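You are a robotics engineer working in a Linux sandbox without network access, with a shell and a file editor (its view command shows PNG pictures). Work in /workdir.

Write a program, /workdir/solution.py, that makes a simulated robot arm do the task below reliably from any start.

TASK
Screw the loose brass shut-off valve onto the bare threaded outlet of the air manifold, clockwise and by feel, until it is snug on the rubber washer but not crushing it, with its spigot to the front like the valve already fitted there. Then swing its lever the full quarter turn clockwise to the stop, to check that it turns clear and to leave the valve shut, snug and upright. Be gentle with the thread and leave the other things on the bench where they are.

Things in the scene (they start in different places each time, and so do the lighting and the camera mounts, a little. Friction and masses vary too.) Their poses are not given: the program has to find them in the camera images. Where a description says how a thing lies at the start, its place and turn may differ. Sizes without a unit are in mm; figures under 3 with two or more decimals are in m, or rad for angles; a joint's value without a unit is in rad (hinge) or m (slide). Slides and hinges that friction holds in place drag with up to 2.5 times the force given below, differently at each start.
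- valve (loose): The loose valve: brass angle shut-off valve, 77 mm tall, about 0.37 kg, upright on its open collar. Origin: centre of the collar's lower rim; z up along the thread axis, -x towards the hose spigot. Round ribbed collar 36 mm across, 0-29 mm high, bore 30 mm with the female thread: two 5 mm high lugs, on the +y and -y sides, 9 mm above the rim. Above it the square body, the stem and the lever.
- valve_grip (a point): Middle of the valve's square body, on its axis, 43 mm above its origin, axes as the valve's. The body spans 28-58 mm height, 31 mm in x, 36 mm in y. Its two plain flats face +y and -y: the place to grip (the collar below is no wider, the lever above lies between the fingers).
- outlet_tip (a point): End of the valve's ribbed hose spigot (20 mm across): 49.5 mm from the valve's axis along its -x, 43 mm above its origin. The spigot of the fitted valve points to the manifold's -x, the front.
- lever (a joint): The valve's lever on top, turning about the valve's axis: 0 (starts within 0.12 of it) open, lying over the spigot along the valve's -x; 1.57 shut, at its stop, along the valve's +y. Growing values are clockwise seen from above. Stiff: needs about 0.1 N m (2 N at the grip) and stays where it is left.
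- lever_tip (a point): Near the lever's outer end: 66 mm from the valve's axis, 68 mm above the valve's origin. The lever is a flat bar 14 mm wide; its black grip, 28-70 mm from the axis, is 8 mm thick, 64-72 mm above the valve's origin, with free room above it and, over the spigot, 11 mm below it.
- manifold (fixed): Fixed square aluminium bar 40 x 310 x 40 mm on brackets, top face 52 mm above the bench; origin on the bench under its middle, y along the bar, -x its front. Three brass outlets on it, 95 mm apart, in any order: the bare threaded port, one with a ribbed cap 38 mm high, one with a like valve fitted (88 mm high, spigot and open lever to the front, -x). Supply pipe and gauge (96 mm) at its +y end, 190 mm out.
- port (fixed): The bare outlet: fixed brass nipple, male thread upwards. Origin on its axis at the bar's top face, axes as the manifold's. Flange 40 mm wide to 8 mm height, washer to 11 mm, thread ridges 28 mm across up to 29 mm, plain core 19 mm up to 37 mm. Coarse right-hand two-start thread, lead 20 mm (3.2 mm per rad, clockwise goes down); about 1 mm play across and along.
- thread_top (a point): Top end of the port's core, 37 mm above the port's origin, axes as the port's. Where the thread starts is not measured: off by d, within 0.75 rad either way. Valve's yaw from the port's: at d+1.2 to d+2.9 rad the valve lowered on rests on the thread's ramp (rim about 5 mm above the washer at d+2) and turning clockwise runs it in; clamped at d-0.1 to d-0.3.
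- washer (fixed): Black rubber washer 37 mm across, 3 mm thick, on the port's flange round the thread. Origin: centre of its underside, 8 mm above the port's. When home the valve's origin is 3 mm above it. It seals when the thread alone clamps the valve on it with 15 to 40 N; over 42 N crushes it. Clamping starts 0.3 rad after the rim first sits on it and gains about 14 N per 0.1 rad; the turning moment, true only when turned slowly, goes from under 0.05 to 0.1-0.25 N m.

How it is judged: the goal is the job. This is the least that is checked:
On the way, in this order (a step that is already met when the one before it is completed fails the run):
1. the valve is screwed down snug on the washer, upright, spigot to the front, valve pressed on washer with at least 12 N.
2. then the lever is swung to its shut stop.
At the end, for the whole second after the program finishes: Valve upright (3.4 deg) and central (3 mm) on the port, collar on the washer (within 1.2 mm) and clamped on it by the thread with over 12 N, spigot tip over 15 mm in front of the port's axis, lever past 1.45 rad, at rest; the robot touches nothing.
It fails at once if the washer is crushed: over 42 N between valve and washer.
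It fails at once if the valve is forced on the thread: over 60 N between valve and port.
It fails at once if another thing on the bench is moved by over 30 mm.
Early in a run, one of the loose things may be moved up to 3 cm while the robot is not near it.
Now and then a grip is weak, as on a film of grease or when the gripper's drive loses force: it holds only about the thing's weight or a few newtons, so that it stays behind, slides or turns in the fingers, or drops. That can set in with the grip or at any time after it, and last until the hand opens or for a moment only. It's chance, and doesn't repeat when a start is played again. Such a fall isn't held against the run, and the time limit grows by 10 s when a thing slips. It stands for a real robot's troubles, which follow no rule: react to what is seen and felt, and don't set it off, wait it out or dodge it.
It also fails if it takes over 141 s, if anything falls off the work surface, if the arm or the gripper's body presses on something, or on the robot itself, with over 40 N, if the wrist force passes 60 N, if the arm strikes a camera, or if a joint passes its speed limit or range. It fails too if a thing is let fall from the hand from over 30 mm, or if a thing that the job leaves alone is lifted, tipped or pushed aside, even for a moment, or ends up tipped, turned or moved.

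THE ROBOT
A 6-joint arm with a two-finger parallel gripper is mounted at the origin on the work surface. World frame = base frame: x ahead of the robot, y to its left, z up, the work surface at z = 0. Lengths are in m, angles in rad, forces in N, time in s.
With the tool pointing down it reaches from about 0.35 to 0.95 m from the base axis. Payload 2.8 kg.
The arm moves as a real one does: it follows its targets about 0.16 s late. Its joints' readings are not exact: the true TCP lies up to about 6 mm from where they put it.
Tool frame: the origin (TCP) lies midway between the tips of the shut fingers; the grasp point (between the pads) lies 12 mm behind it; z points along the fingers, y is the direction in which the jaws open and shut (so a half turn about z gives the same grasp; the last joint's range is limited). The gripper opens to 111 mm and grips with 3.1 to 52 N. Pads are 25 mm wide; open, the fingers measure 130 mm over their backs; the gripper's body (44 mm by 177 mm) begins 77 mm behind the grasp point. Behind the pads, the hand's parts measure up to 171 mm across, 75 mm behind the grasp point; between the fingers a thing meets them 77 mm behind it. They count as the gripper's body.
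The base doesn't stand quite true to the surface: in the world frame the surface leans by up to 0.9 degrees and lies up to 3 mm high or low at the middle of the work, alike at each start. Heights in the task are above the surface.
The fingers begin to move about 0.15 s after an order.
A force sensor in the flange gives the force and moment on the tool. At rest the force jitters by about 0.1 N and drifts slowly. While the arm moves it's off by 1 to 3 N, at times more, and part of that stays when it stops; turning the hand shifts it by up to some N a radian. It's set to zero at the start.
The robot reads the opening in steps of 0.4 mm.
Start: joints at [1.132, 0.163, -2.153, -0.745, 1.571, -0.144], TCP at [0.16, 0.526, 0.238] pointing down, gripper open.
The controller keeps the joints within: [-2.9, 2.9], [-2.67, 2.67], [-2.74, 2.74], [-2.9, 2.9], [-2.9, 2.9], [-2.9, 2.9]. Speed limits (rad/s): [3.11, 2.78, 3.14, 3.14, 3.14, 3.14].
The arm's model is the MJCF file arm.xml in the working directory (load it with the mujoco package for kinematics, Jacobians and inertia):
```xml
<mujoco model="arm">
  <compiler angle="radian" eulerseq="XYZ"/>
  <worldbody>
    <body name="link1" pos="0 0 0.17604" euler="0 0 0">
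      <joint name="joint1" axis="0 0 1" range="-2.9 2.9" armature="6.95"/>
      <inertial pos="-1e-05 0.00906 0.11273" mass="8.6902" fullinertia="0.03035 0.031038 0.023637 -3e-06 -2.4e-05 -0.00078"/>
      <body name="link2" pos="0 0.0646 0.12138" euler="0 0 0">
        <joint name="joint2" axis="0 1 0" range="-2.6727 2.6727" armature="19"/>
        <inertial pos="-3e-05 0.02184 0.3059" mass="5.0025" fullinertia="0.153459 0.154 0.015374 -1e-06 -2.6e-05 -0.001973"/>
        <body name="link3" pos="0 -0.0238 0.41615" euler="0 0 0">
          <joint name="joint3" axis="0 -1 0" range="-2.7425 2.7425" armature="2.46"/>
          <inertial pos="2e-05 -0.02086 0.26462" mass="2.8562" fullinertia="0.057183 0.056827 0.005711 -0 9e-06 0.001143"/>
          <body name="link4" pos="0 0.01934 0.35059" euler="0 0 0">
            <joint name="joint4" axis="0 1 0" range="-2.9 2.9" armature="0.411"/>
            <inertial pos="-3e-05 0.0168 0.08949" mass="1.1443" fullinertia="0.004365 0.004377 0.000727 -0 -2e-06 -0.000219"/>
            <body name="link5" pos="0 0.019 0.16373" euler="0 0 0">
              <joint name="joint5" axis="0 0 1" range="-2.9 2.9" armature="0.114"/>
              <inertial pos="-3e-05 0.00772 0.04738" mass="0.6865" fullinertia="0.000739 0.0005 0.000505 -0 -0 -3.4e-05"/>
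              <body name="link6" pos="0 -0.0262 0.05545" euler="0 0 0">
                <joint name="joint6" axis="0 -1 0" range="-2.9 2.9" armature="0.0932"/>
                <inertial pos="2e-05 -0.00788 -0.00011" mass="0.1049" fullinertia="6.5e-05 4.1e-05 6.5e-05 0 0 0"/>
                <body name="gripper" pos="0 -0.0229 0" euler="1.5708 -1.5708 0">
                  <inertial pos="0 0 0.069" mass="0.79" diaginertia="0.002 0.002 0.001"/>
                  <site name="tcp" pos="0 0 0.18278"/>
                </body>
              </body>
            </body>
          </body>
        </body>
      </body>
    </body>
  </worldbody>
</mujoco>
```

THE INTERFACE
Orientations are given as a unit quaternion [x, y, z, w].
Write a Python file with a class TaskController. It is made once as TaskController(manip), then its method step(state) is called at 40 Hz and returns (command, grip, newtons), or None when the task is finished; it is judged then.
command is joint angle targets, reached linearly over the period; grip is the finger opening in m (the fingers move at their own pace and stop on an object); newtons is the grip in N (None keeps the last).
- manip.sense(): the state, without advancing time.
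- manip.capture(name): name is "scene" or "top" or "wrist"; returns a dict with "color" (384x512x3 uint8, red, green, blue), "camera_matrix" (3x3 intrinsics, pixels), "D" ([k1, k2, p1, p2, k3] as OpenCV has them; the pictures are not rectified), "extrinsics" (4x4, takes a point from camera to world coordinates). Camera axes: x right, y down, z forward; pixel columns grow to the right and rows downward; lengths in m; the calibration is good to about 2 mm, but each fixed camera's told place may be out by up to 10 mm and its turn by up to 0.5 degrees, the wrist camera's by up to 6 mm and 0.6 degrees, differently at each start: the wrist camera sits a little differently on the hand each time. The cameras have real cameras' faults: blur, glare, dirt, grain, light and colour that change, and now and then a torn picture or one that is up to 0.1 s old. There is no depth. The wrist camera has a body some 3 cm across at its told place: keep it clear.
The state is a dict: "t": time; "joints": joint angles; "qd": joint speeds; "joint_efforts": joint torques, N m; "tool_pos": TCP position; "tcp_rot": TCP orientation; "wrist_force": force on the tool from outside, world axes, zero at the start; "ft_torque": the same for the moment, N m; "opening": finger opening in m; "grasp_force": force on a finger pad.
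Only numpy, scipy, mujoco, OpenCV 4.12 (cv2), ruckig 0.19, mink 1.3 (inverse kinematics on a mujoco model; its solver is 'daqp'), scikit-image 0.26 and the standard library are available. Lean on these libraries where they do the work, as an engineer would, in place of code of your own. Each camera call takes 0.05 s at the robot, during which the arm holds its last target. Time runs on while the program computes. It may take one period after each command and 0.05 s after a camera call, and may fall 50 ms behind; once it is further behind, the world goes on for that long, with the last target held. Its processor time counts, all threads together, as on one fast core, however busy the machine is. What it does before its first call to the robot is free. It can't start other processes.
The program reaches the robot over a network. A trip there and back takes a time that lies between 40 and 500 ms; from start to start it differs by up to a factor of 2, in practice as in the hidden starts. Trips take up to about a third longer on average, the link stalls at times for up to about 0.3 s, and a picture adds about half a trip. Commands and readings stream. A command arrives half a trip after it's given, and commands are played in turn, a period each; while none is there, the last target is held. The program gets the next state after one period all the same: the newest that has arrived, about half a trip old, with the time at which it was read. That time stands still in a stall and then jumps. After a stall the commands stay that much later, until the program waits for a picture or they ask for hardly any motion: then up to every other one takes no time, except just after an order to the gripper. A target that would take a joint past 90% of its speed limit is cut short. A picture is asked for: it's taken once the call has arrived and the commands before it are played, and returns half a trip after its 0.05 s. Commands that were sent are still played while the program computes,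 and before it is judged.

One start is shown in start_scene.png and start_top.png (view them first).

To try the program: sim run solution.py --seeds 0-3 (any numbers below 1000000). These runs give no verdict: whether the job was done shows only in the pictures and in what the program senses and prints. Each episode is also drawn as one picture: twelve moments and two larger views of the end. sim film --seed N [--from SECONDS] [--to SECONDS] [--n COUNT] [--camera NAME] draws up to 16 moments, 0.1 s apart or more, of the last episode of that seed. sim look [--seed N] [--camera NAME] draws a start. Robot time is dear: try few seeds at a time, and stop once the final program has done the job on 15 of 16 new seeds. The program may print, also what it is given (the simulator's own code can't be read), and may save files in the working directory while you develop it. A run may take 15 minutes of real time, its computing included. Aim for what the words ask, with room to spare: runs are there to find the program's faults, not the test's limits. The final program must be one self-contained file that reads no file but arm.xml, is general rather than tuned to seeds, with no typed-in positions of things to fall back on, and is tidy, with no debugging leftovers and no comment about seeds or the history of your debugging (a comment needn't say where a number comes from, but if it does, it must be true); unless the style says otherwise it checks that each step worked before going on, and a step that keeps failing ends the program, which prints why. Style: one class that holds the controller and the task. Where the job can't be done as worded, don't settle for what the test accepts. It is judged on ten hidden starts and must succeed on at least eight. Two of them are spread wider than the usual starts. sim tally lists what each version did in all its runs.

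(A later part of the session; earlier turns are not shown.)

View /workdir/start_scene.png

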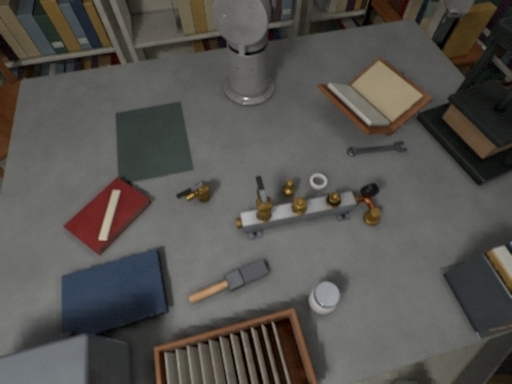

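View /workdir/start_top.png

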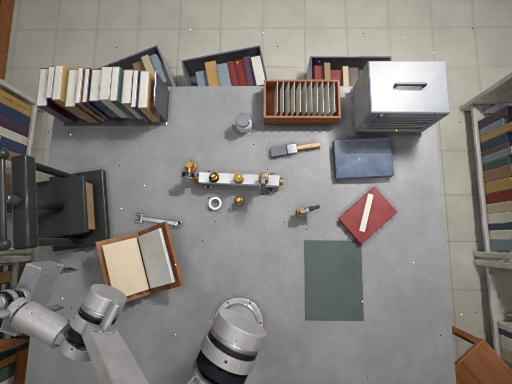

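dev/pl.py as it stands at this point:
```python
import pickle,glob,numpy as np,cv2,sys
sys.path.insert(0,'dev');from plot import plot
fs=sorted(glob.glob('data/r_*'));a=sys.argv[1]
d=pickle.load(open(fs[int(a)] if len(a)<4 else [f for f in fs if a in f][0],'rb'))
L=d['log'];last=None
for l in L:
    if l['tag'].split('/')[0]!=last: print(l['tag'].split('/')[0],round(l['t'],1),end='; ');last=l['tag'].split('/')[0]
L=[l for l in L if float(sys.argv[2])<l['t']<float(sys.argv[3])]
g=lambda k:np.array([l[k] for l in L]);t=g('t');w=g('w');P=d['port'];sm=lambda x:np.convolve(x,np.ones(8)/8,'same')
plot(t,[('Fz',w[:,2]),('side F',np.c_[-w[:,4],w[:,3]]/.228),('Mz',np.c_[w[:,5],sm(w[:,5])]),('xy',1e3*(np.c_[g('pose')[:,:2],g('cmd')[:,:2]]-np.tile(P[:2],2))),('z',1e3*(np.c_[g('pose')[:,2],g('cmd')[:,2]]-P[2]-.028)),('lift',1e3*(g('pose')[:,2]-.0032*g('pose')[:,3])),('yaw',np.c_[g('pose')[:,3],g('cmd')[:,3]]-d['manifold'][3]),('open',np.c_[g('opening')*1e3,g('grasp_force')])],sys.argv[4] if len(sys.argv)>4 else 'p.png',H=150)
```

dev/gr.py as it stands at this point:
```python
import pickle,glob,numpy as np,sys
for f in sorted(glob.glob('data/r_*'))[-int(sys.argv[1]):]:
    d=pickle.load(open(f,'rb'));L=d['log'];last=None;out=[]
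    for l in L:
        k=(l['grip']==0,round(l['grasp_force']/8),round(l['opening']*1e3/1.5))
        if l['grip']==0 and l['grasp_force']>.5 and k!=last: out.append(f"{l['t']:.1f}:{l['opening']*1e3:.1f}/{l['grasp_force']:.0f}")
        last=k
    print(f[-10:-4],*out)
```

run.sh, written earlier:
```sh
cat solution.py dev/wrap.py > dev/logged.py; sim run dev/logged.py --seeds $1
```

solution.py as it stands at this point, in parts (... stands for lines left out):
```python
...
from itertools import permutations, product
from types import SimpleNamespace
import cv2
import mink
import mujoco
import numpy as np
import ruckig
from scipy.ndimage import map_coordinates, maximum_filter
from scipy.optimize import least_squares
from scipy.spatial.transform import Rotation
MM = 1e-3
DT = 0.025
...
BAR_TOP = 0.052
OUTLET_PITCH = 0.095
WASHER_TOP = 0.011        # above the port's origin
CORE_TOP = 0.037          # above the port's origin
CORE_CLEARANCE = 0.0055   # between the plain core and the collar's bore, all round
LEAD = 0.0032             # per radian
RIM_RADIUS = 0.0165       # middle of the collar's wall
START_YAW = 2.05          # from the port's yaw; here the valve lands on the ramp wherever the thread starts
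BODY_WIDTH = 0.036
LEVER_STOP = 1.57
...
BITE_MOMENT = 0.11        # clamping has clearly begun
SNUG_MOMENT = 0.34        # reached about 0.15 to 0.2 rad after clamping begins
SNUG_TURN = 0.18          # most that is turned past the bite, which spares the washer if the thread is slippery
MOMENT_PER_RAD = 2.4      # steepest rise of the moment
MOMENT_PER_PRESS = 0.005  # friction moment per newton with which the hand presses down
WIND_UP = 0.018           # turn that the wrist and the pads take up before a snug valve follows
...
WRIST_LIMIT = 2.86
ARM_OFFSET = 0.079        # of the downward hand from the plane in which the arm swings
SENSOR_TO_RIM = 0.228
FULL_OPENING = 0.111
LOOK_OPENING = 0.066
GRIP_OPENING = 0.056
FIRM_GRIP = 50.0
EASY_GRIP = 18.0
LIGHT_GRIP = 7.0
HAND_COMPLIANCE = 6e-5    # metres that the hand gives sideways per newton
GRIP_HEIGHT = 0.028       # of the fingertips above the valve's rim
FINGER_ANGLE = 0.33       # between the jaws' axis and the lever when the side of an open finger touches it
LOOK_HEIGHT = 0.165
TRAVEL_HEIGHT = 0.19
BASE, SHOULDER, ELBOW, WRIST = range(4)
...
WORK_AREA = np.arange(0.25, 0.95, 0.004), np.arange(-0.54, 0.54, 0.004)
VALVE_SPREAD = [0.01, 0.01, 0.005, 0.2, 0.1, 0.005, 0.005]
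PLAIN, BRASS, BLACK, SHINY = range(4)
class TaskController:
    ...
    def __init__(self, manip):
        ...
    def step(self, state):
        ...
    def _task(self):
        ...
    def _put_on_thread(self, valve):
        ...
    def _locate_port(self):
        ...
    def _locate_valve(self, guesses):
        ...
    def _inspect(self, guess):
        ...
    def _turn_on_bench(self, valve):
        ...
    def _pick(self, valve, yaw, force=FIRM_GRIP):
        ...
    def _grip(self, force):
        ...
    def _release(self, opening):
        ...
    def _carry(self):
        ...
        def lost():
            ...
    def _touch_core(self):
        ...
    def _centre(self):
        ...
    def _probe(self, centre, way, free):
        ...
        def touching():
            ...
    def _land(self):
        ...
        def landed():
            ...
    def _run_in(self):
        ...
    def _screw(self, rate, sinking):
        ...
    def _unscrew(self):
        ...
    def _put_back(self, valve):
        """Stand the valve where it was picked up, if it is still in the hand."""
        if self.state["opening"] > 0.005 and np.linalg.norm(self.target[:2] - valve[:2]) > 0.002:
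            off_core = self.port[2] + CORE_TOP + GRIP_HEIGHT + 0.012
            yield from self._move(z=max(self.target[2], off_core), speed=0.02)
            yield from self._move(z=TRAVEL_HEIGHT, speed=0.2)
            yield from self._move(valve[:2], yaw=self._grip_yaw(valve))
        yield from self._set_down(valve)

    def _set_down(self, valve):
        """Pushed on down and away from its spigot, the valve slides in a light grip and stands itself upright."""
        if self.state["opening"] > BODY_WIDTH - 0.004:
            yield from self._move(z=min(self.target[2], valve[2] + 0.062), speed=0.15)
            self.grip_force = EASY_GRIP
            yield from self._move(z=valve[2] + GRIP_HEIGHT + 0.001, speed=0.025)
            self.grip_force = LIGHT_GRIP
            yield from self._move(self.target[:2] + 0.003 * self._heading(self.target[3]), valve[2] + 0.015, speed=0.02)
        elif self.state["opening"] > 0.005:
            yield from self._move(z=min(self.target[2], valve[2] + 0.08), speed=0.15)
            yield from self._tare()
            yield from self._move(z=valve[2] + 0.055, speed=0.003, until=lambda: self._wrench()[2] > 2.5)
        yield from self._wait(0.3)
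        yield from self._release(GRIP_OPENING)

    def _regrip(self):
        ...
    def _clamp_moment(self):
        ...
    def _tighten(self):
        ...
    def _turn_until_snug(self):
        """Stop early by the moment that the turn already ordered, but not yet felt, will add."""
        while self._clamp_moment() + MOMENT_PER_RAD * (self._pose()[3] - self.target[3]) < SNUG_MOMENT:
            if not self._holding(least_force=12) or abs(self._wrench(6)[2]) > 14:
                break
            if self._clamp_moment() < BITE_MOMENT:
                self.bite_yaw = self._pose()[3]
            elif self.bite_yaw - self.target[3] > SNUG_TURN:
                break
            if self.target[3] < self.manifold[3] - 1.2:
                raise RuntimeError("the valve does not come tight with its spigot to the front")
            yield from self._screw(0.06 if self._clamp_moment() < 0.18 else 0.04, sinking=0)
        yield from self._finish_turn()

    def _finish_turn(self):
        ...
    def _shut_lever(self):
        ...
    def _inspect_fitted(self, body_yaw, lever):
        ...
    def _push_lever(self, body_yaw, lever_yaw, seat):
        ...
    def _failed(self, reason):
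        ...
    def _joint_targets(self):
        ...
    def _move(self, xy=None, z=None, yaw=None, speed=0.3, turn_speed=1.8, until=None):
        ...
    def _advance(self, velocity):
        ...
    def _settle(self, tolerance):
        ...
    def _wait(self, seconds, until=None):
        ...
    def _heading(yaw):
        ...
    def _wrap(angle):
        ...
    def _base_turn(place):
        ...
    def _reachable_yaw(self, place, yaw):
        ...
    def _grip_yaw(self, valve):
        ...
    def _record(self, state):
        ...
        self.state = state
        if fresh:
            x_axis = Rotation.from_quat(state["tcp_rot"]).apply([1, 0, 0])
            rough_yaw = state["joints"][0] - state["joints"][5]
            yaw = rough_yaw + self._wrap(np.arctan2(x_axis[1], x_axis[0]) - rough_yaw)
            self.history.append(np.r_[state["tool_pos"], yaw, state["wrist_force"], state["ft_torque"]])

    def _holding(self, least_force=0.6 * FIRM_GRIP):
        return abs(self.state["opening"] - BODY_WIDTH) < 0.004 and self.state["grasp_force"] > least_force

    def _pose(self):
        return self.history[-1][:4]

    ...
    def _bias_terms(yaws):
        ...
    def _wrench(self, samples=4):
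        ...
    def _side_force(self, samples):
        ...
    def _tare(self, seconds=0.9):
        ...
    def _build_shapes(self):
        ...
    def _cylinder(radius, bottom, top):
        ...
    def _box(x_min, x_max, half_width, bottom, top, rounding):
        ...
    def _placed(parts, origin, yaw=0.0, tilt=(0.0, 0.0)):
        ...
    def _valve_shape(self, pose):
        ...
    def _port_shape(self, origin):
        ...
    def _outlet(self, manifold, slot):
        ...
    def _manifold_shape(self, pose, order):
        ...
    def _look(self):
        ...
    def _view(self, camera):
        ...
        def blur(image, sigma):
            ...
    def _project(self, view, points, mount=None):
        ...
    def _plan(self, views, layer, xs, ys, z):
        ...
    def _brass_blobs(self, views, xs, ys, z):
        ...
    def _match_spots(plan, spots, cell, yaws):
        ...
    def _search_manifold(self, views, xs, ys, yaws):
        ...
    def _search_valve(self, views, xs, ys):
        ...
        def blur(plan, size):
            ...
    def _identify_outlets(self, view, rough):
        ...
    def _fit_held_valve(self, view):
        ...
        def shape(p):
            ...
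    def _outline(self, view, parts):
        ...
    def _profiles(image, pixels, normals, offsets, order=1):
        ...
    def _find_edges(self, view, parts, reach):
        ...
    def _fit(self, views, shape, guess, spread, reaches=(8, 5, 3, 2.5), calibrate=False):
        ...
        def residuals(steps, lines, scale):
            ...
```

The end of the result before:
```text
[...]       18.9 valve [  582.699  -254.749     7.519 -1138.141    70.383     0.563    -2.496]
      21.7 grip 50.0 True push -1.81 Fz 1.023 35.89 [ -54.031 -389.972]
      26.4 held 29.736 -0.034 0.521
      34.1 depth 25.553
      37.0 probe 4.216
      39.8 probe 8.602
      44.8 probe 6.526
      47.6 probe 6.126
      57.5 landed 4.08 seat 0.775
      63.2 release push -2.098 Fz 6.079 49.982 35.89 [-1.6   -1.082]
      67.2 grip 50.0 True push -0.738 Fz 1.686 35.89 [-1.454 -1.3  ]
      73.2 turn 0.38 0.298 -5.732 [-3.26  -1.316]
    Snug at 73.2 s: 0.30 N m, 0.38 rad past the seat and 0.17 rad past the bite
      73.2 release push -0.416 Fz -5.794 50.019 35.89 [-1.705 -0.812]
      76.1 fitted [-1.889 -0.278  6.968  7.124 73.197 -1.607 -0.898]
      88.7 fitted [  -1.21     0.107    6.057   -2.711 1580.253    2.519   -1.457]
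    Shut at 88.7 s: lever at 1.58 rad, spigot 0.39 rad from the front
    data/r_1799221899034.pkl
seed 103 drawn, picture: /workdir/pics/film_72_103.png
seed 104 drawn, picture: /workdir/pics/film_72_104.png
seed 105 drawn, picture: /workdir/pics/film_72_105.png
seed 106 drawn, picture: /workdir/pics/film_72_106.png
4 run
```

```bash
cd /workdir && python dev/pl.py 1799221770457 39 50 p1.png; python dev/gr.py 6 2>&1 | tail -20
```

View /workdir/p1.png

```text
 0.0; _locate_port 1.7; _locate_valve 11.4; _turn_on_bench 17.9; _locate_valve 25.1; _put_on_thread 30.6; _put_back 38.5; _locate_valve 47.1; _put_on_thread 52.1; _tighten 96.7; _shut_lever 111.1;  124.7; 739285 21.0:35.9/37 21.0:35.9/50 65.9:40.7/1 65.9:38.1/3 66.0:35.9/19 68.9:36.3/2 68.9:35.9/18 69.4:35.9/50
770457 23.0:35.9/18 33.6:37.7/2 33.6:35.9/50 44.2:35.9/18 45.6:36.3/7 55.2:35.9/50 98.7:37.4/3 98.7:35.9/18 99.3:35.9/50 106.6:36.3/3 106.6:35.9/18 109.6:35.9/18 110.0:35.9/50
899034 21.7:35.9/22 21.7:35.9/50 66.5:38.1/2 66.5:35.9/8 67.2:35.9/50
916878 21.4:35.9/50 66.7:37.4/3 66.8:35.9/7 67.3:35.9/50
917468 22.1:36.6/2 22.2:35.9/18 33.1:35.9/30 33.1:35.9/50 74.8:35.9/7 75.3:35.9/50
936303 21.2:36.6/1 21.3:35.9/50 66.3:38.1/3 66.3:35.9/8 68.9:36.3/7 69.5:35.9/50
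```

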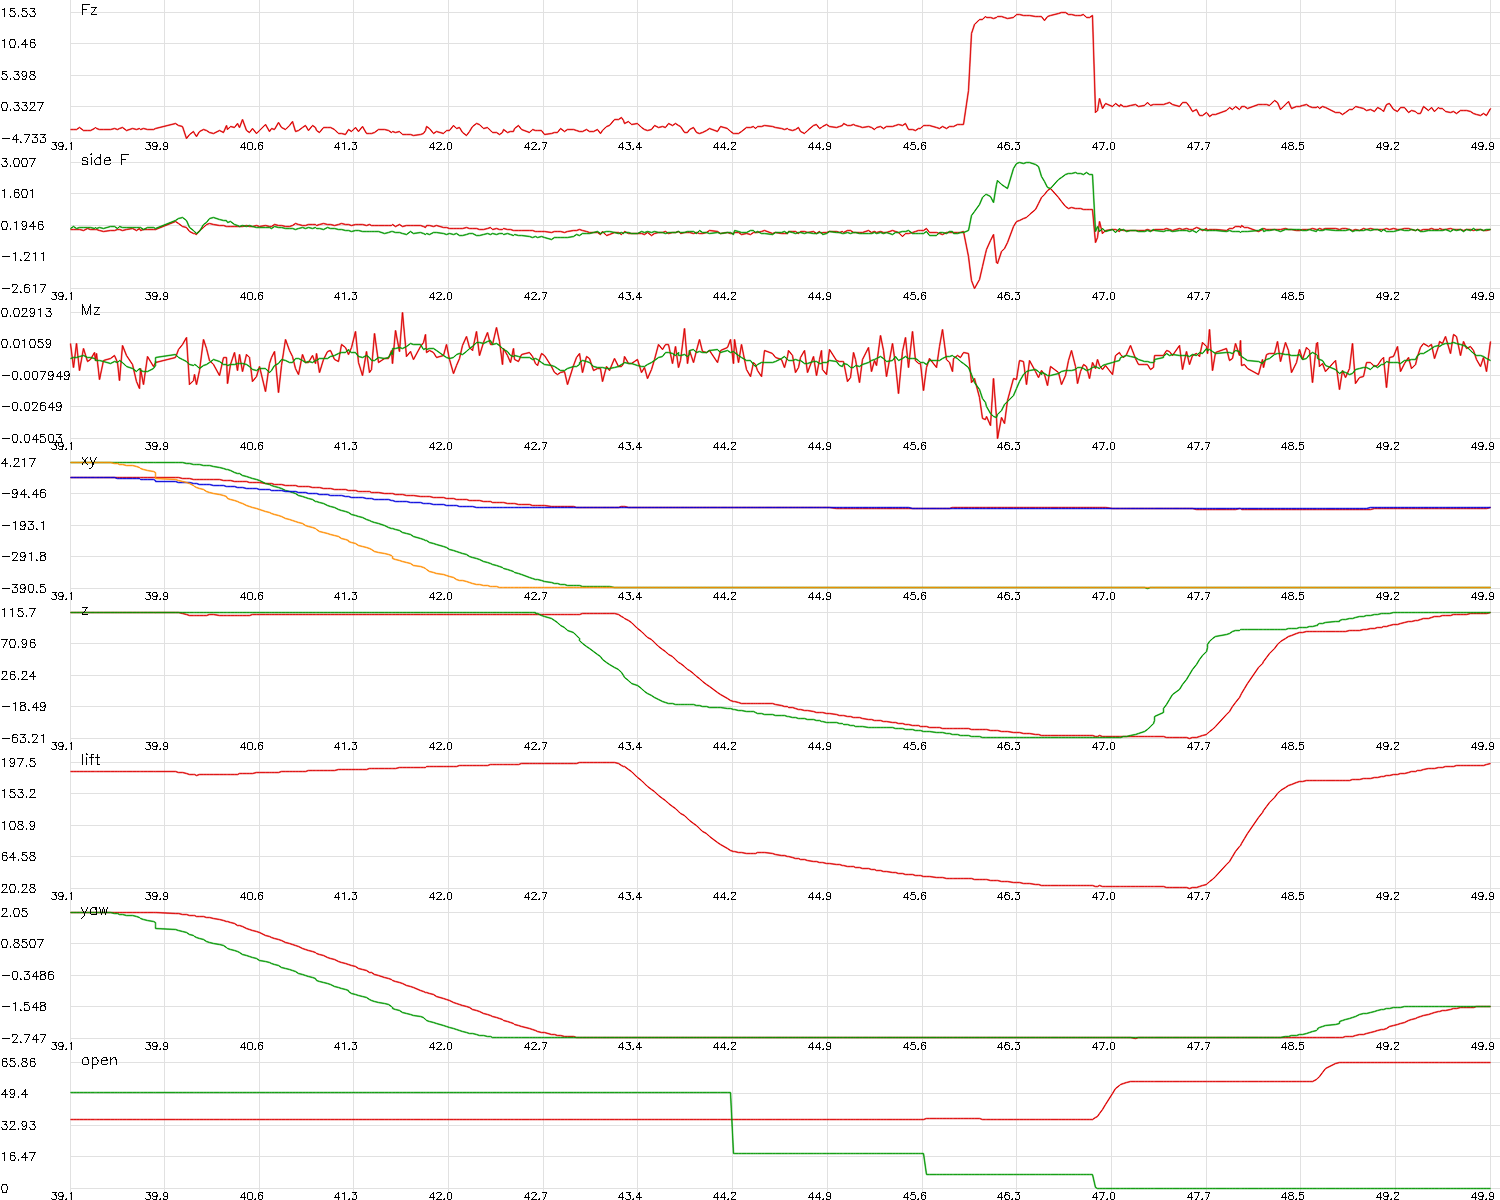

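```bash
cd /workdir && python - <<'E'
s=open('solution.py').read()
def rep(a,b):
    global s
    assert s.count(a)==1,(s.count(a),a)
    s=s.replace(a,b)
rep('least_force=0.6 * FIRM_GRIP','least_force=12')
rep('self._holding(least_force=12) or','self._holding() or')
rep('''if it is still in the hand."""
''','''if it is still in the hand once the fingers have come to rest."""
        yield from self._wait(0.5)
''')
rep('''        elif self.state["opening"] > 0.005:
''','''        elif self.state["opening"] > 0.005:  # It has slid down and hangs by its lever.
''')
open('solution.py','w').write(s)
E
awk 'length>120{print FILENAME": "FNR": "length}' solution.py; sed -n 1,500p solution.py
```

```text
"""Screw the loose shut-off valve onto the manifold's bare port, then shut its lever."""
from itertools import permutations, product
from types import SimpleNamespace

import cv2
import mink
import mujoco
import numpy as np
import ruckig
from scipy.ndimage import map_coordinates, maximum_filter
from scipy.optimize import least_squares
from scipy.spatial.transform import Rotation

MM = 1e-3
DT = 0.025

# The things.
BAR_TOP = 0.052
OUTLET_PITCH = 0.095
WASHER_TOP = 0.011        # above the port's origin
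CORE_TOP = 0.037          # above the port's origin
CORE_CLEARANCE = 0.0055   # between the plain core and the collar's bore, all round
LEAD = 0.0032             # per radian
RIM_RADIUS = 0.0165       # middle of the collar's wall
START_YAW = 2.05          # from the port's yaw; here the valve lands on the ramp wherever the thread starts
BODY_WIDTH = 0.036
LEVER_STOP = 1.57

# Tightening.
BITE_MOMENT = 0.11        # clamping has clearly begun
SNUG_MOMENT = 0.34        # reached about 0.15 to 0.2 rad after clamping begins
SNUG_TURN = 0.18          # most that is turned past the bite, which spares the washer if the thread is slippery
MOMENT_PER_RAD = 2.4      # steepest rise of the moment
MOMENT_PER_PRESS = 0.005  # friction moment per newton with which the hand presses down
WIND_UP = 0.018           # turn that the wrist and the pads take up before a snug valve follows

# The robot.
WRIST_LIMIT = 2.86
ARM_OFFSET = 0.079        # of the downward hand from the plane in which the arm swings
SENSOR_TO_RIM = 0.228
FULL_OPENING = 0.111
LOOK_OPENING = 0.066
GRIP_OPENING = 0.056
FIRM_GRIP = 50.0
EASY_GRIP = 18.0
LIGHT_GRIP = 7.0
HAND_COMPLIANCE = 6e-5    # metres that the hand gives sideways per newton
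GRIP_HEIGHT = 0.028       # of the fingertips above the valve's rim
FINGER_ANGLE = 0.33       # between the jaws' axis and the lever when the side of an open finger touches it
LOOK_HEIGHT = 0.165
TRAVEL_HEIGHT = 0.19
BASE, SHOULDER, ELBOW, WRIST = range(4)

# Seeing. A valve's pose is (x, y, z, yaw, lever angle, tilt about x, tilt about y).
WORK_AREA = np.arange(0.25, 0.95, 0.004), np.arange(-0.54, 0.54, 0.004)
VALVE_SPREAD = [0.01, 0.01, 0.005, 0.2, 0.1, 0.005, 0.005]
PLAIN, BRASS, BLACK, SHINY = range(4)


class TaskController:
    """The task is a generator that yields once per period, after setting the hand's target and the grip."""

    def __init__(self, manip):
        cv2.setNumThreads(1)
        self.manip = manip
        self.arm = mink.Configuration(mujoco.MjModel.from_xml_path("arm.xml"))
        self.tcp_task = mink.FrameTask("tcp", "site", position_cost=1.0, orientation_cost=[0.02, 0.02, 1.0])
        self.script = None

        self.target = None            # x, y, z and yaw of the downward hand
        self.parking = None           # the start pose, clear of the fixed cameras' view
        self.idle_joints = []
        self.opening = FULL_OPENING
        self.grip_force = FIRM_GRIP

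        self.state = None
        self.history = []             # pose and wrench of each fresh state
        self.stale_ticks = 0
        self.bias = np.zeros((3, 6))  # of the force sensor: constant, cosine and sine of the yaw
        self.mount = np.zeros(6)      # correction to the wrist camera's place and turn

        self.manifold = None          # x, y, z of the bar's top, and yaw
        self.port = None              # x, y, z of the bare port's origin
        self.lever = 0.0              # the lever's angle while still open
        self.depth = GRIP_HEIGHT      # of the held valve's rim below the fingertips
        self.rim_zero = None          # hand height at which that rim is level with the port's origin
        self.landing = None           # hand pose at which the valve came to rest on the thread
        self.seat_yaw = None          # hand yaw at which the rim reaches the washer
        self.bite_yaw = None          # hand yaw at which clamping clearly began
        self._build_shapes()

    def step(self, state):
        self._record(state)
        if self.script is None:
            self.arm.update(np.array(state["joints"]))
            self.target = self._pose().copy()
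            self.parking = self.target.copy()
            self.script = self._task()
        try:
            next(self.script)
        except StopIteration:
            return None
        except RuntimeError as reason:
            print(f"Stopped at {state['t']:.1f} s: {reason}")
            return None
        return self._joint_targets(), self.opening, self.grip_force

    # ------------------------------------------------------------------ the task

    def _task(self):
        fixed_views = [self._view("top"), self._view("scene")]
        self.manifold = self._search_manifold(fixed_views, *WORK_AREA, np.arange(-np.pi, np.pi, 0.05))
        guesses = self._search_valve(fixed_views, *WORK_AREA)
        yield from self._move(z=0.28)
        yield from self._locate_port()
        for _ in range(4):
            valve = yield from self._locate_valve(guesses)
            if abs(self._wrap(valve[3] - self._grip_yaw(valve))) > 0.03:
                valve = yield from self._turn_on_bench(valve)
            elif (yield from self._put_on_thread(valve)):
                break
            else:
                yield from self._put_back(valve)
            guesses = [valve]
        else:
            raise RuntimeError("could not get the valve onto the thread")
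        yield from self._tighten()
        yield from self._shut_lever()

    def _put_on_thread(self, valve):
        steps = (self._pick(valve, self._grip_yaw(valve)), self._carry(), self._touch_core(), self._centre(),
                 self._land(), self._run_in())
        for step in steps:
            if not (yield from step):
                return False
        return True

    def _locate_port(self):
        """Find the bare port, and calibrate the wrist camera and the force sensor by turning the hand over it."""
        grid = np.arange(-0.25, 0.25, 0.003)
        for attempt in range(3):
            yield from self._move(self.manifold[:2] - (0.02 + 0.03 * attempt) * self._heading(self.manifold[3]), 0.24,
                                  self.manifold[3], speed=0.45)
            overview = yield from self._look()
            rough = self._search_manifold([overview], self.manifold[0] + grid, self.manifold[1] + grid,
                                          self.manifold[3] + np.arange(-0.2, 0.2, 0.02))
            manifold, port = self._identify_outlets(overview, rough)
            views, first = [overview], len(self.history)
            for turn in (-1.0, 0.55, 2.1):
                yield from self._move(port[:2], LOOK_HEIGHT, self._reachable_yaw(port, manifold[3] + turn))
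                views.append((yield from self._look()))
            self.mount = np.zeros(6)
            port, support = self._fit(views, self._port_shape, port, [0.01] * 3, (10, 6, 4, 3, 2.5), calibrate=True)
            if support > 0.42:
                self.manifold, self.port = manifold, port
                sweep = np.array(self.history[first:])
                self.bias = np.linalg.lstsq(self._bias_terms(sweep[:, 3]), sweep[:, 4:], rcond=None)[0]
                return
        raise RuntimeError("cannot make out the bare port")

    def _locate_valve(self, guesses):
        """Pose of the valve standing on the bench, from two close looks."""
        for _ in range(2):
            for guess in guesses:
                valve = yield from self._inspect(guess)
                if valve is not None:
                    self.lever = valve[4]
                    return valve
            yield from self._move(z=0.3)
            yield from self._move(self.parking[:2], yaw=self.parking[3], speed=0.45)
            yield from self._wait(0.3)
            guesses = self._search_valve([self._view("top"), self._view("scene")], *WORK_AREA)
        raise RuntimeError("cannot find the loose valve standing upright")

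    def _inspect(self, guess):
        """The valve's pose if it stands near the guess, else None. The hand ends above it."""
        grid = np.arange(-0.1, 0.1, 0.002)
        yaw = self._grip_yaw(guess)
        yield from self._move(z=max(self.target[2], LOOK_HEIGHT))
        self.opening = LOOK_OPENING
        yield from self._move(guess[:2], 0.19, yaw - 1.2 * np.sign(yaw - self._base_turn(guess)), speed=0.4)
        far = yield from self._look()
        fits = [self._fit([far], self._valve_shape, rough, VALVE_SPREAD)
                for rough in self._search_valve([far], guess[0] + grid, guess[1] + grid)]
        valve, support = max(fits, key=lambda fit: fit[1], default=(None, 0))
        if support < 0.4:
            return None
        yield from self._move(valve[:2], yaw=self._grip_yaw(valve), z=0.11)
        near = yield from self._look()
        valve, support = self._fit([far, near], self._valve_shape, valve, VALVE_SPREAD, (10, 6, 4, 3, 2.5))
        return valve if support > 0.4 else None

    def _turn_on_bench(self, valve):
        """The last joint cannot reach this yaw: take the valve the other way round and twist it where it stands."""
        base = self._base_turn(valve)
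        if (yield from self._pick(valve, base + self._wrap(valve[3] + np.pi - base), EASY_GRIP)):
            valve = np.r_[valve[:3], base + np.sign(self._wrap(valve[3] - base)) * (WRIST_LIMIT - 0.4), valve[4:]]
            yield from self._move(yaw=base + self._wrap(valve[3] + np.pi - base), turn_speed=0.8)
        yield from self._wait(0.3)
        yield from self._release(GRIP_OPENING)
        return valve

    def _pick(self, valve, yaw, force=FIRM_GRIP):
        self.opening = GRIP_OPENING
        yield from self._move(valve[:2], yaw=yaw)
        yield from self._move(z=valve[2] + GRIP_HEIGHT, speed=0.1)
        yield from self._settle(0.0022)
        return (yield from self._grip(force)) or self._failed("no good grip on the valve")

    def _grip(self, force):
        """Close on the body's flats; a grip that is weak or at the wrong width is let go and taken again."""
        for _ in range(3):
            self.opening, self.grip_force = 0.0, force
            if (yield from self._wait(2.0, until=lambda: self._holding(0.6 * force))):
                return True
            yield from self._release(BODY_WIDTH + 0.012)
        return False

    def _release(self, opening):
        self.opening = opening
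        yield from self._wait(2.5, until=lambda: self.state["opening"] > min(opening - 0.002, BODY_WIDTH + 0.015))

    def _carry(self):
        """Bring the valve to the front of the port and look there for a gross slip. Lesser ones are found by feel."""
        def lost():
            return not self._holding()

        front = self.port[:2] - 0.045 * self._heading(self.manifold[3])
        start_yaw = self._reachable_yaw(self.port, self.manifold[3] + START_YAW)
        if ((yield from self._move(z=TRAVEL_HEIGHT, speed=0.2, until=lost))
                or (yield from self._move(front, yaw=start_yaw, until=lost))):
            return self._failed("the grip gave way")
        view = yield from self._look()
        self.depth, pitch, support = self._fit_held_valve(view)
        if lost() or support < 0.2 or self.depth > GRIP_HEIGHT + 0.02 or abs(pitch) > 0.13:
            return self._failed(f"the valve hangs {self.depth / MM:.0f} mm deep in the fingers, "
                                f"pitched by {pitch:.2f} rad (support {support:.2f})")
        return True

    def _touch_core(self):
        """Rest the collar's rim on the top of the core, to learn its height exactly."""
        top = self.port[2] + CORE_TOP
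        yield from self._move(self.port[:2] + RIM_RADIUS * self._heading(self.target[3] + np.pi / 2))
        yield from self._move(z=top + max(self.depth - 0.002, GRIP_HEIGHT) + 0.004, speed=0.1)
        yield from self._tare()
        if not (yield from self._move(z=top + GRIP_HEIGHT - 0.007, speed=0.002,
                                      until=lambda: self._wrench(2)[2] > 1.8)):
            return self._failed("the collar did not meet the core")
        self.rim_zero = self._pose()[2] - CORE_TOP
        yield from self._move(z=self.rim_zero + CORE_TOP + 0.005, speed=0.03)
        yield from self._move(self.port[:2], speed=0.03)
        well_held = self._holding() and self.rim_zero - self.port[2] < GRIP_HEIGHT + 0.014
        return well_held or self._failed("the valve has slid down in the fingers")

    def _centre(self):
        """With the plain core in the bore, feel for it on four sides and go to the middle."""
        yield from self._move(z=self.rim_zero + CORE_TOP + 0.001, speed=0.01)
        if (yield from self._move(z=self.rim_zero + 0.033, speed=0.005, until=lambda: self._wrench()[2] > 4)):
            return self._failed("the collar does not go over the core")
        outward = self.port[:2] / np.linalg.norm(self.port[:2])
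        centre = self.port[:2].copy()
        for axis in (np.array([-outward[1], outward[0]]), outward):
            ahead = yield from self._probe(centre, axis, CORE_CLEARANCE - 0.0015)
            behind = yield from self._probe(centre, -axis, 2 * CORE_CLEARANCE - ahead)
            felt = 0.008 < ahead + behind < 0.0145 and abs(ahead - behind) < 0.008
            if felt:
                centre += axis * (ahead - behind) / 2
            yield from self._move(self.target[:2] + 0.0018 * axis, speed=0.002)
            yield from self._move(centre, speed=0.01)
            if not felt or not self._holding():
                return self._failed("the core is not felt where it should be")
            yield from self._settle(0.0014)
        return True

    def _probe(self, centre, way, free):
        """How far the hand gets from the centre until the bore touches the core; quickly over the free stretch."""
        def touching():
            return self._side_force(2) @ way < -1.2

        if not (yield from self._move(centre + free * way, speed=0.01, until=touching)):
            yield from self._move(centre + 0.011 * way, speed=0.0023, until=touching)
        return (self._pose()[:2] - centre) @ way

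    def _land(self):
        """Lower the lugs onto the thread's ramp. How high that is tells where the thread starts."""
        def landed():
            return self._wrench(3)[2] > 2.0

        yield from self._tare(0.6)
        if not (yield from self._move(z=self.rim_zero + 0.020, speed=0.005, until=landed)):
            yield from self._move(z=self.rim_zero + 0.011, speed=0.0014, until=landed)
        self.landing = self._pose().copy()
        gap = self.landing[2] - self.rim_zero - WASHER_TOP
        self.seat_yaw = self.landing[3] - gap / LEAD
        return 0.0015 < gap < 0.0095 or self._failed("the valve does not come to rest on the thread's ramp")

    def _run_in(self):
        """Follow the helix down, resting lightly on it, until the rim sits on the washer."""
        self.idle_joints = [BASE, ELBOW]
        while self.target[3] > self.seat_yaw - 0.1:
            wrench, ahead = self._wrench(6), self.target[3] - self.seat_yaw
            if wrench[5] > 0.15 or np.abs(wrench[:3]).max() > 28:
                if ahead < 0.25:
                    break
                yield from self._unscrew()
                return self._failed("the thread binds")
            sinking = 1.1 - wrench[2] / 10 if ahead > 0 else 0.6 - wrench[2] / 8
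            yield from self._screw(np.clip(0.12 + 0.7 * ahead, 0.12, 0.35), sinking)
        yield from self._wait(0.4)
        return True

    def _screw(self, rate, sinking):
        """One period of turning about the port's axis, going down by a share of the lead and yielding sideways."""
        offset, side = self.target[:2] - self.port[:2], self._side_force(6)
        side *= max(0.0, 1 - 1.5 / max(np.linalg.norm(side), 1e-6))
        drift = rate * np.array([offset[1], -offset[0]]) + np.clip(5e-5 * side, -4e-4, 4e-4)
        yield from self._advance([*drift, -LEAD * rate * np.clip(sinking, 0, 2), -rate])

    def _unscrew(self):
        self.idle_joints = []
        if (yield from self._move(z=self.landing[2] + 0.001, yaw=self.landing[3], turn_speed=0.4,
                                  until=lambda: abs(self._wrench()[2]) > 35)):
            yield from self._release(GRIP_OPENING)
            raise RuntimeError("the valve is jammed on the thread")

    def _put_back(self, valve):
        """Stand the valve where it was picked up, if it is still in the hand once the fingers have come to rest."""
        yield from self._wait(0.5)
        if self.state["opening"] > 0.005 and np.linalg.norm(self.target[:2] - valve[:2]) > 0.002:
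            off_core = self.port[2] + CORE_TOP + GRIP_HEIGHT + 0.012
            yield from self._move(z=max(self.target[2], off_core), speed=0.02)
            yield from self._move(z=TRAVEL_HEIGHT, speed=0.2)
            yield from self._move(valve[:2], yaw=self._grip_yaw(valve))
        yield from self._set_down(valve)

    def _set_down(self, valve):
        """Pushed on down and away from its spigot, the valve slides in a light grip and stands itself upright."""
        if self.state["opening"] > BODY_WIDTH - 0.004:
            yield from self._move(z=min(self.target[2], valve[2] + 0.062), speed=0.15)
            self.grip_force = EASY_GRIP
            yield from self._move(z=valve[2] + GRIP_HEIGHT + 0.001, speed=0.025)
            self.grip_force = LIGHT_GRIP
            yield from self._move(self.target[:2] + 0.003 * self._heading(self.target[3]), valve[2] + 0.015, speed=0.02)
        elif self.state["opening"] > 0.005:  # It has slid down and hangs by its lever.
            yield from self._move(z=min(self.target[2], valve[2] + 0.08), speed=0.15)
            yield from self._tare()
            yield from self._move(z=valve[2] + 0.055, speed=0.003, until=lambda: self._wrench()[2] > 2.5)
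        yield from self._wait(0.3)
        yield from self._release(GRIP_OPENING)

    def _regrip(self):
        """Let go so that the valve settles on the washer, and take it again without strain.

        A light trial grip shows whether one finger meets it first; if so the open hand gives way to that side.
        """
        across = self._heading(self._pose()[3] + np.pi / 2)
        for _ in range(3):
            push, gap = self._side_force(3) @ across, max(self.state["opening"] - BODY_WIDTH, 0) / 2
            aim = self._pose()[:2] + (push * HAND_COMPLIANCE + np.sign(push) * gap) * across
            yield from self._release(BODY_WIDTH + 0.008)
            self.idle_joints = [BASE, SHOULDER, ELBOW]
            self.target[:2] = aim
            yield from self._wait(1.5, until=lambda: abs((self._pose()[:2] - aim) @ across) < 0.0004)
            yield from self._tare(0.7)
            self.idle_joints = [BASE, SHOULDER, ELBOW, WRIST]
            self.target[:3] = self._pose()[:3]
            self.opening, self.grip_force = 0.0, LIGHT_GRIP
            yield from self._wait(2.0, until=lambda: self.state["grasp_force"] > 2)
            yield from self._wait(0.2)
            if abs(self._side_force(3) @ across) < 5:
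                break
        if not (yield from self._grip(FIRM_GRIP)):
            raise RuntimeError("cannot grip the valve on the port")

    def _clamp_moment(self):
        """The turning moment, less the washer friction that the hand's own pressing adds."""
        wrench = self._wrench(6)
        return wrench[5] - MOMENT_PER_PRESS * wrench[2]

    def _tighten(self):
        """Turn until snug. That only counts if the hand was not straining the valve as well, or a new grip agrees."""
        self.bite_yaw = self._pose()[3]
        for attempt in range(5):
            yield from self._regrip()
            start = self._pose()[3]
            if attempt:
                yield from self._move(yaw=start - WIND_UP, turn_speed=0.04)
                yield from self._finish_turn()
            if self._clamp_moment() < 0.85 * SNUG_MOMENT:
                yield from self._turn_until_snug()
            moment, yaw = self._clamp_moment(), self._pose()[3]
            snug = moment > 0.82 * SNUG_MOMENT or (moment > 1.5 * BITE_MOMENT and self.bite_yaw - yaw > 0.9 * SNUG_TURN)
            strained = abs(self._wrench(6)[2]) > 10 or np.linalg.norm(self._side_force(6)) > 8
            expected = 0.2 < self.seat_yaw - yaw < 0.5
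            if snug and (expected and not strained or start - yaw < 0.07):
                print(f"Snug at {self.state['t']:.1f} s: {moment:.2f} N m, {self.seat_yaw - yaw:.2f} rad past the seat "
                      f"and {self.bite_yaw - yaw:.2f} rad past the bite")
                return
            self._failed("the valve is not surely snug")
        raise RuntimeError("cannot feel the valve come snug")

    def _turn_until_snug(self):
        """Stop early by the moment that the turn already ordered, but not yet felt, will add."""
        while self._clamp_moment() + MOMENT_PER_RAD * (self._pose()[3] - self.target[3]) < SNUG_MOMENT:
            if not self._holding() or abs(self._wrench(6)[2]) > 14:
                break
            if self._clamp_moment() < BITE_MOMENT:
                self.bite_yaw = self._pose()[3]
            elif self.bite_yaw - self.target[3] > SNUG_TURN:
                break
            if self.target[3] < self.manifold[3] - 1.2:
                raise RuntimeError("the valve does not come tight with its spigot to the front")
            yield from self._screw(0.06 if self._clamp_moment() < 0.18 else 0.04, sinking=0)
        yield from self._finish_turn()

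    def _finish_turn(self):
        yield from self._wait(1.5, until=lambda: self._pose()[3] - self.target[3] < 0.003)
        yield from self._wait(0.2)

    def _shut_lever(self):
        """The lever is shut once its stop has been felt and it is also seen to lie there."""
        body_yaw, seat = self._pose()[3], self.port[2] + WASHER_TOP
        yield from self._release(FULL_OPENING)
        self.idle_joints = []
        valve = yield from self._inspect_fitted(body_yaw, self.lever)
        for _ in range(3):
            stopped = yield from self._push_lever(max(body_yaw, valve[3] - 0.02), valve[3] - valve[4], seat)
            valve = yield from self._inspect_fitted(body_yaw, LEVER_STOP)
            if stopped and valve[4] > LEVER_STOP - 0.12:
                print(f"Shut at {self.state['t']:.1f} s: lever at {valve[4]:.2f} rad, "
                      f"spigot {valve[3] - self.manifold[3]:.2f} rad from the front")
                return
            self._failed("the lever is not at its stop")
            body_yaw, seat = valve[3], seat - 0.002
        raise RuntimeError("cannot swing the lever to its stop")

    def _inspect_fitted(self, body_yaw, lever):
        """Rise clear of the valve on the port and see its pose, searching more widely if it is not as expected."""
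        seat = self.port[2] + WASHER_TOP
        yield from self._move(self.port[:2], seat + 0.10, speed=0.15)
        for _ in range(2):
            view = yield from self._look()
            for guesses in ([(body_yaw, lever)], product(body_yaw - np.arange(0, 0.5, 0.2), np.arange(0, 1.7, 0.2))):
                valve, support = max((self._fit([view], self._valve_shape, [*self.port[:2], seat, *guess, 0, 0],
                                                VALVE_SPREAD) for guess in guesses), key=lambda fit: fit[1])
                if support > 0.35:
                    return valve
        raise RuntimeError("the valve is not seen standing on the port")

    def _push_lever(self, body_yaw, lever_yaw, seat):
        """Push the lever round with the side of one open finger, turning the hand about the valve's axis.

        The stop is approached slowly: pushing on it would tighten the valve further.
        """
        at_stop = body_yaw + FINGER_ANGLE
        swing = lever_yaw - body_yaw + LEVER_STOP + 0.13
        if at_stop + swing > self._base_turn(self.port) + WRIST_LIMIT:
            at_stop -= np.pi
        yield from self._move(yaw=at_stop + swing)
        yield from self._move(z=seat + 0.061, speed=0.1)
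        yield from self._tare(0.7)
        yield from self._move(yaw=at_stop + 0.05, turn_speed=0.5, until=lambda: self._wrench()[5] > SNUG_MOMENT)
        yield from self._wait(0.5)
        limit = np.clip(self._wrench(16)[5], 0.1, 0.27) + 0.045
        while self._wrench(5)[5] < limit and self.target[3] > self._reachable_yaw(self.port, at_stop - 0.3):
            yield from self._advance([0, 0, 0, -0.025])
        stopped = self._wrench(5)[5] >= limit
        yield from self._move(yaw=self.target[3] + 0.15)
        return stopped

    def _failed(self, reason):
        print(f"Retrying at {self.state['t']:.1f} s: {reason}")
        return False

    # ------------------------------------------------------------------ moving

    def _joint_targets(self):
        """Inverse kinematics for the target.

        The big joints stick and jump on tiny moves. Those listed as idle are therefore told to be where they are,
        so that their drives build up no force, and the other joints make up for them. Without the shoulder the
        height is left to itself.
        """
        self.tcp_task.set_position_cost([1.0, 1.0, float(SHOULDER not in self.idle_joints)])
        idle = []
        if self.idle_joints:
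            angles = self.arm.q
            angles[self.idle_joints] = np.array(self.state["joints"])[self.idle_joints]
            self.arm.update(angles)
            idle = [mink.DofFreezingTask(self.arm.model, self.idle_joints)]
        pointing_down = mink.SO3.from_z_radians(self.target[3]) @ mink.SO3.from_x_radians(np.pi)
        self.tcp_task.set_target(mink.SE3.from_rotation_and_translation(pointing_down, self.target[:3]))
        for _ in range(6):
            change = mink.solve_ik(self.arm, [self.tcp_task], 1.0, "daqp", damping=1e-9, constraints=idle)
            self.arm.integrate_inplace(change, 1.0)
            if np.abs(change).max() < 1e-4:
                break
        return self.arm.q

    def _move(self, xy=None, z=None, yaw=None, speed=0.3, turn_speed=1.8, until=None):
```

```bash
cd /workdir && python - <<'E'
import pickle,glob,numpy as np
n=0
for f in sorted(glob.glob('data/r_*')):
    d=pickle.load(open(f,'rb'));L=d['log']
    t=np.array([l['t'] for l in L]);g=np.array([l['grasp_force'] for l in L]);c=np.array([l['grip'] for l in L]);o=np.array([l['opening'] for l in L])
    ev=[];t0=None
    for i in range(1,len(L)-40):
        if g[i]>40 and t0 is None: t0=t[i];n+=1
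        if o[i]>.040: t0=None
        if t0 is not None and g[i]<46 and g[i-1]>=46 and g[i+12]>46: ev.append('%.1f(+%.1f) %.0fN %s'%(t[i],t[i]-t0,g[i:i+12].min(),L[i]['tag'].replace('_put_on_thread/','')[:22]))
    print(f[-10:-4],'T%.0f'%t[-1],ev)
print(n)
E
python dev/pl.py 1799220449152 32 55 p1.png
```

View /workdir/p1.png

```text
282830 T76 []
736710 T103 []
948255 T92 []
212102 T82 []
236838 T90 []
243823 T80 []
418879 T93 []
437289 T105 []
778614 T103 []
784950 T105 []
792983 T95 []
052076 T81 []
070354 T93 []
071441 T107 []
084165 T96 []
242474 T100 []
245306 T84 []
259603 T95 ['23.6(+0.9) 39N _carry']
261916 T94 []
401465 T85 []
411031 T86 []
417367 T90 []
449152 T120 []
187160 T49 ['25.9(+1.0) 35N _turn_on_bench']
245402 T94 []
739285 T91 []
770457 T125 []
899034 T88 []
916878 T88 []
917468 T96 []
936303 T91 []
91
 0.0; _locate_port 1.8; _locate_valve 11.8; _pick 17.5; _carry 21.1; _touch_core 24.4; _centre 32.5; _put_back 47.0; _locate_valve 54.3; _pick 59.3; _carry 62.5; _touch_core 65.8; _centre 74.1; _land 87.7; _run_in 93.8; _tighten 100.8; _shut_lever 106.4;  120.2;
```

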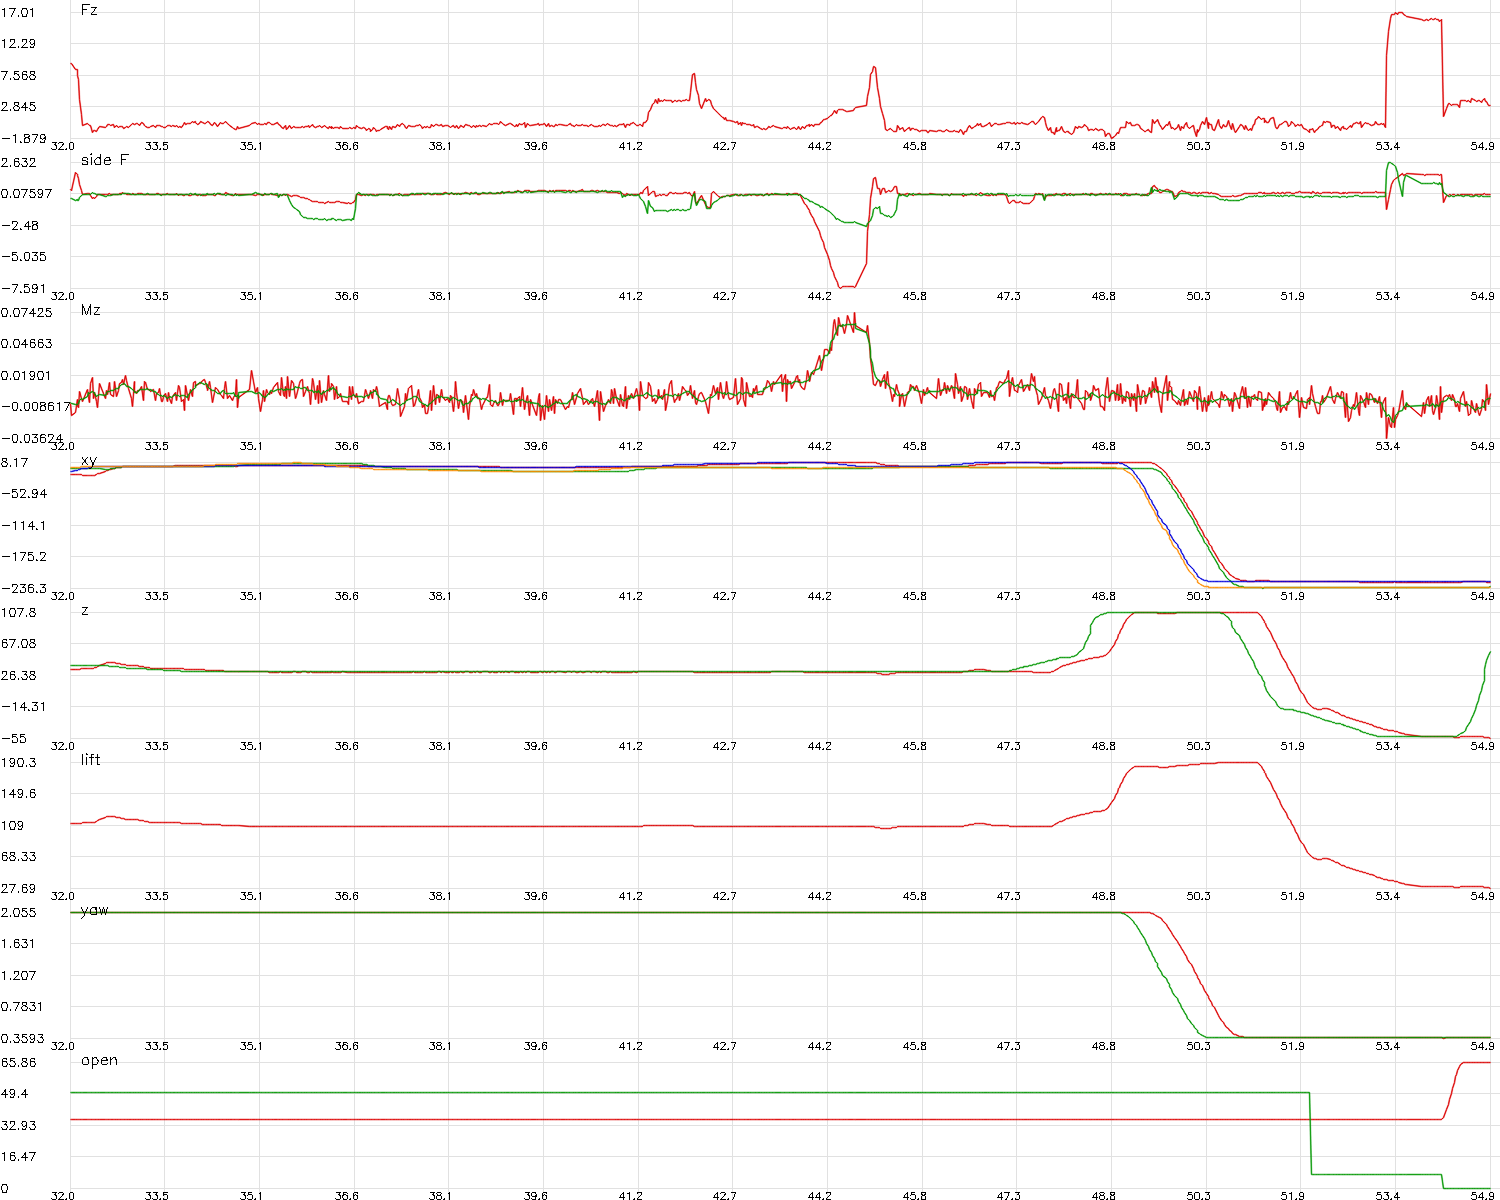

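```bash
cd /workdir && sim run solution.py --seeds 107-110
```

```text
seed 107: stopped at 141.01 s: out of time (141.01 s, 1.65 s of it while the program computed)
  peaks (forces smoothed over 0.04 s; joint_speed as a share of its limit): {'wrist_N': 22.12, 'joint_speed': 0.57}
  printed:
    Retrying at 54.3 s: the core is not felt where it should be
    Retrying at 114.8 s: the core is not felt where it should be
seed 108: ran (92.56 s, 0.68 s of it while the program computed)
  peaks (forces smoothed over 0.04 s; joint_speed as a share of its limit): {'wrist_N': 16.16, 'joint_speed': 0.57}
  printed:
    Snug at 76.2 s: 0.34 N m, 0.43 rad past the seat and 0.10 rad past the bite
    Shut at 91.0 s: lever at 1.55 rad, spigot -0.70 rad from the front
seed 109: ran (81.08 s, 0.72 s of it while the program computed)
  peaks (forces smoothed over 0.04 s; joint_speed as a share of its limit): {'wrist_N': 10.66, 'joint_speed': 0.58}
  printed:
    Snug at 65.7 s: 0.33 N m, 0.31 rad past the seat and 0.12 rad past the bite
    Shut at 79.7 s: lever at 1.56 rad, spigot -0.68 rad from the front
seed 110: ran (87.78 s, 0.62 s of it while the program computed)
  peaks (forces smoothed over 0.04 s; joint_speed as a share of its limit): {'wrist_N': 11.46, 'joint_speed': 0.57}
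  printed:
    Snug at 70.7 s: 0.32 N m, 0.32 rad past the seat and 0.18 rad past the bite
    Shut at 86.2 s: lever at 1.58 rad, spigot 0.47 rad from the front
seed 107 drawn, picture: /workdir/pics/film_76_107.png
seed 108 drawn, picture: /workdir/pics/film_76_108.png
seed 109 drawn, picture: /workdir/pics/film_76_109.png
seed 110 drawn, picture: /workdir/pics/film_76_110.png
4 run
```

View /workdir/pics/film_76_107.png

```bash
cd /workdir && cat >> dev/wrap.py <<'E'
    def _put_back(s,v):
        if STOP_ON_FAIL: raise RuntimeError('dev stop')
        yield from _Base._put_back(s,v)
STOP_ON_FAIL=True
E
sh run.sh 107
```

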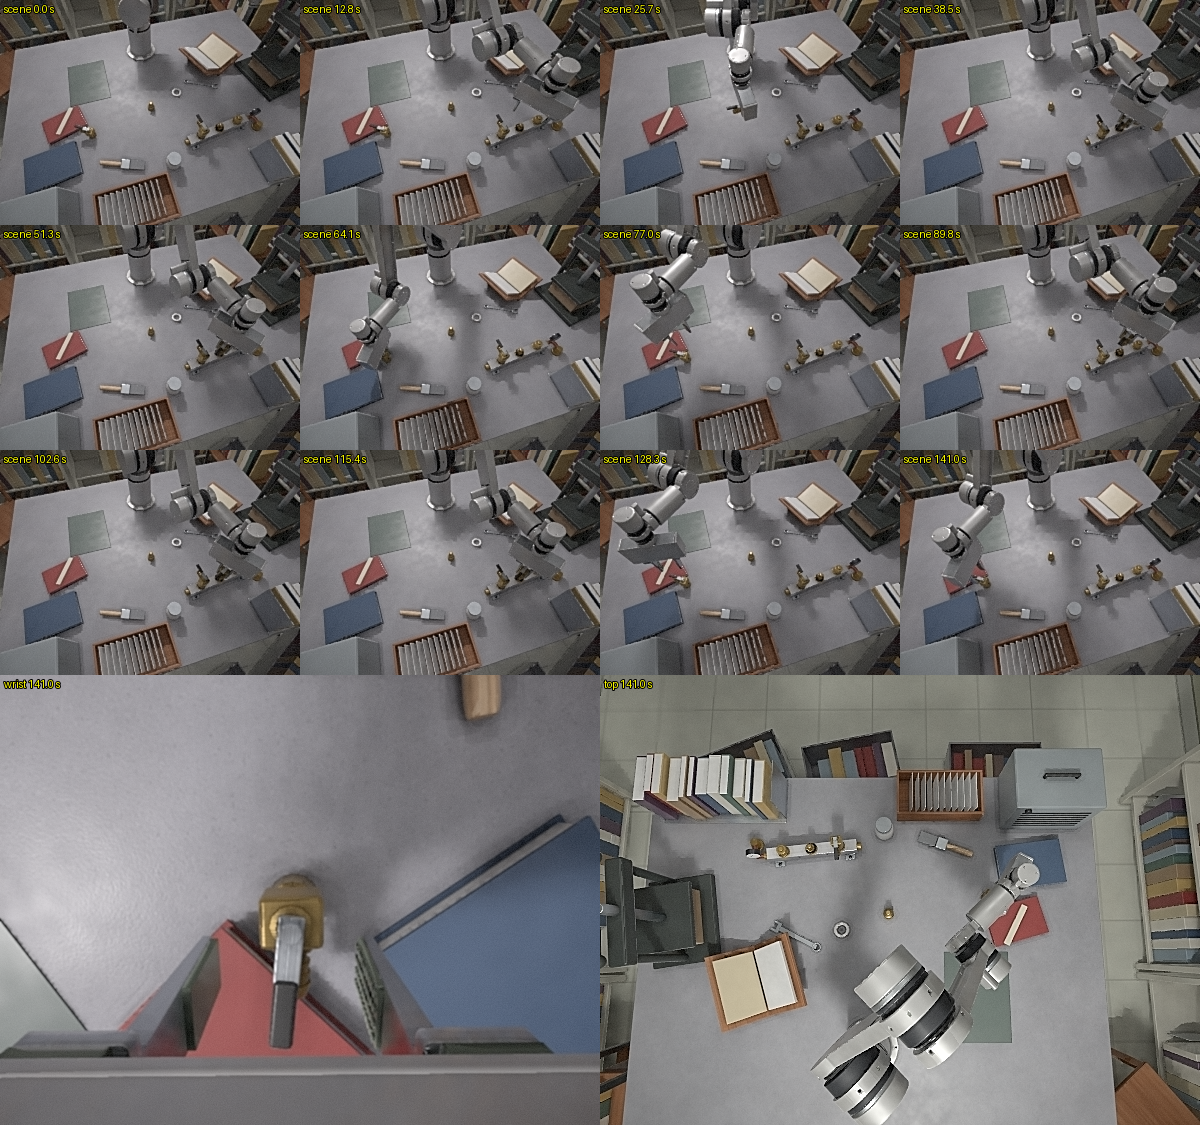

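```text
seed 107: ran (55.83 s, 0.68 s of it while the program computed)
  peaks (forces smoothed over 0.04 s; joint_speed as a share of its limit): {'wrist_N': 22.2, 'joint_speed': 0.57}
  printed:
      13.2 port [665.034 201.961  51.151] [-2.011 -0.883  0.402 -4.463  4.957  3.535]
      19.1 valve [ 495.275 -403.382    3.355 1074.735   55.498   -7.296    0.79 ]
      22.4 grip 50.0 True push 0.956 Fz 0.632 35.89 [-170.275 -605.58 ]
      27.5 held 25.245 0.034 0.386
      36.2 depth 23.184
      39.5 probe 5.082
      42.0 probe 7.013
      51.7 probe 0.106
      52.5 probe 0.255
    Retrying at 54.1 s: the core is not felt where it should be
    Stopped at 54.1 s: dev stop
    data/r_1799222203270.pkl
seed 107 drawn, picture: /workdir/pics/film_77_107.png
1 run
```

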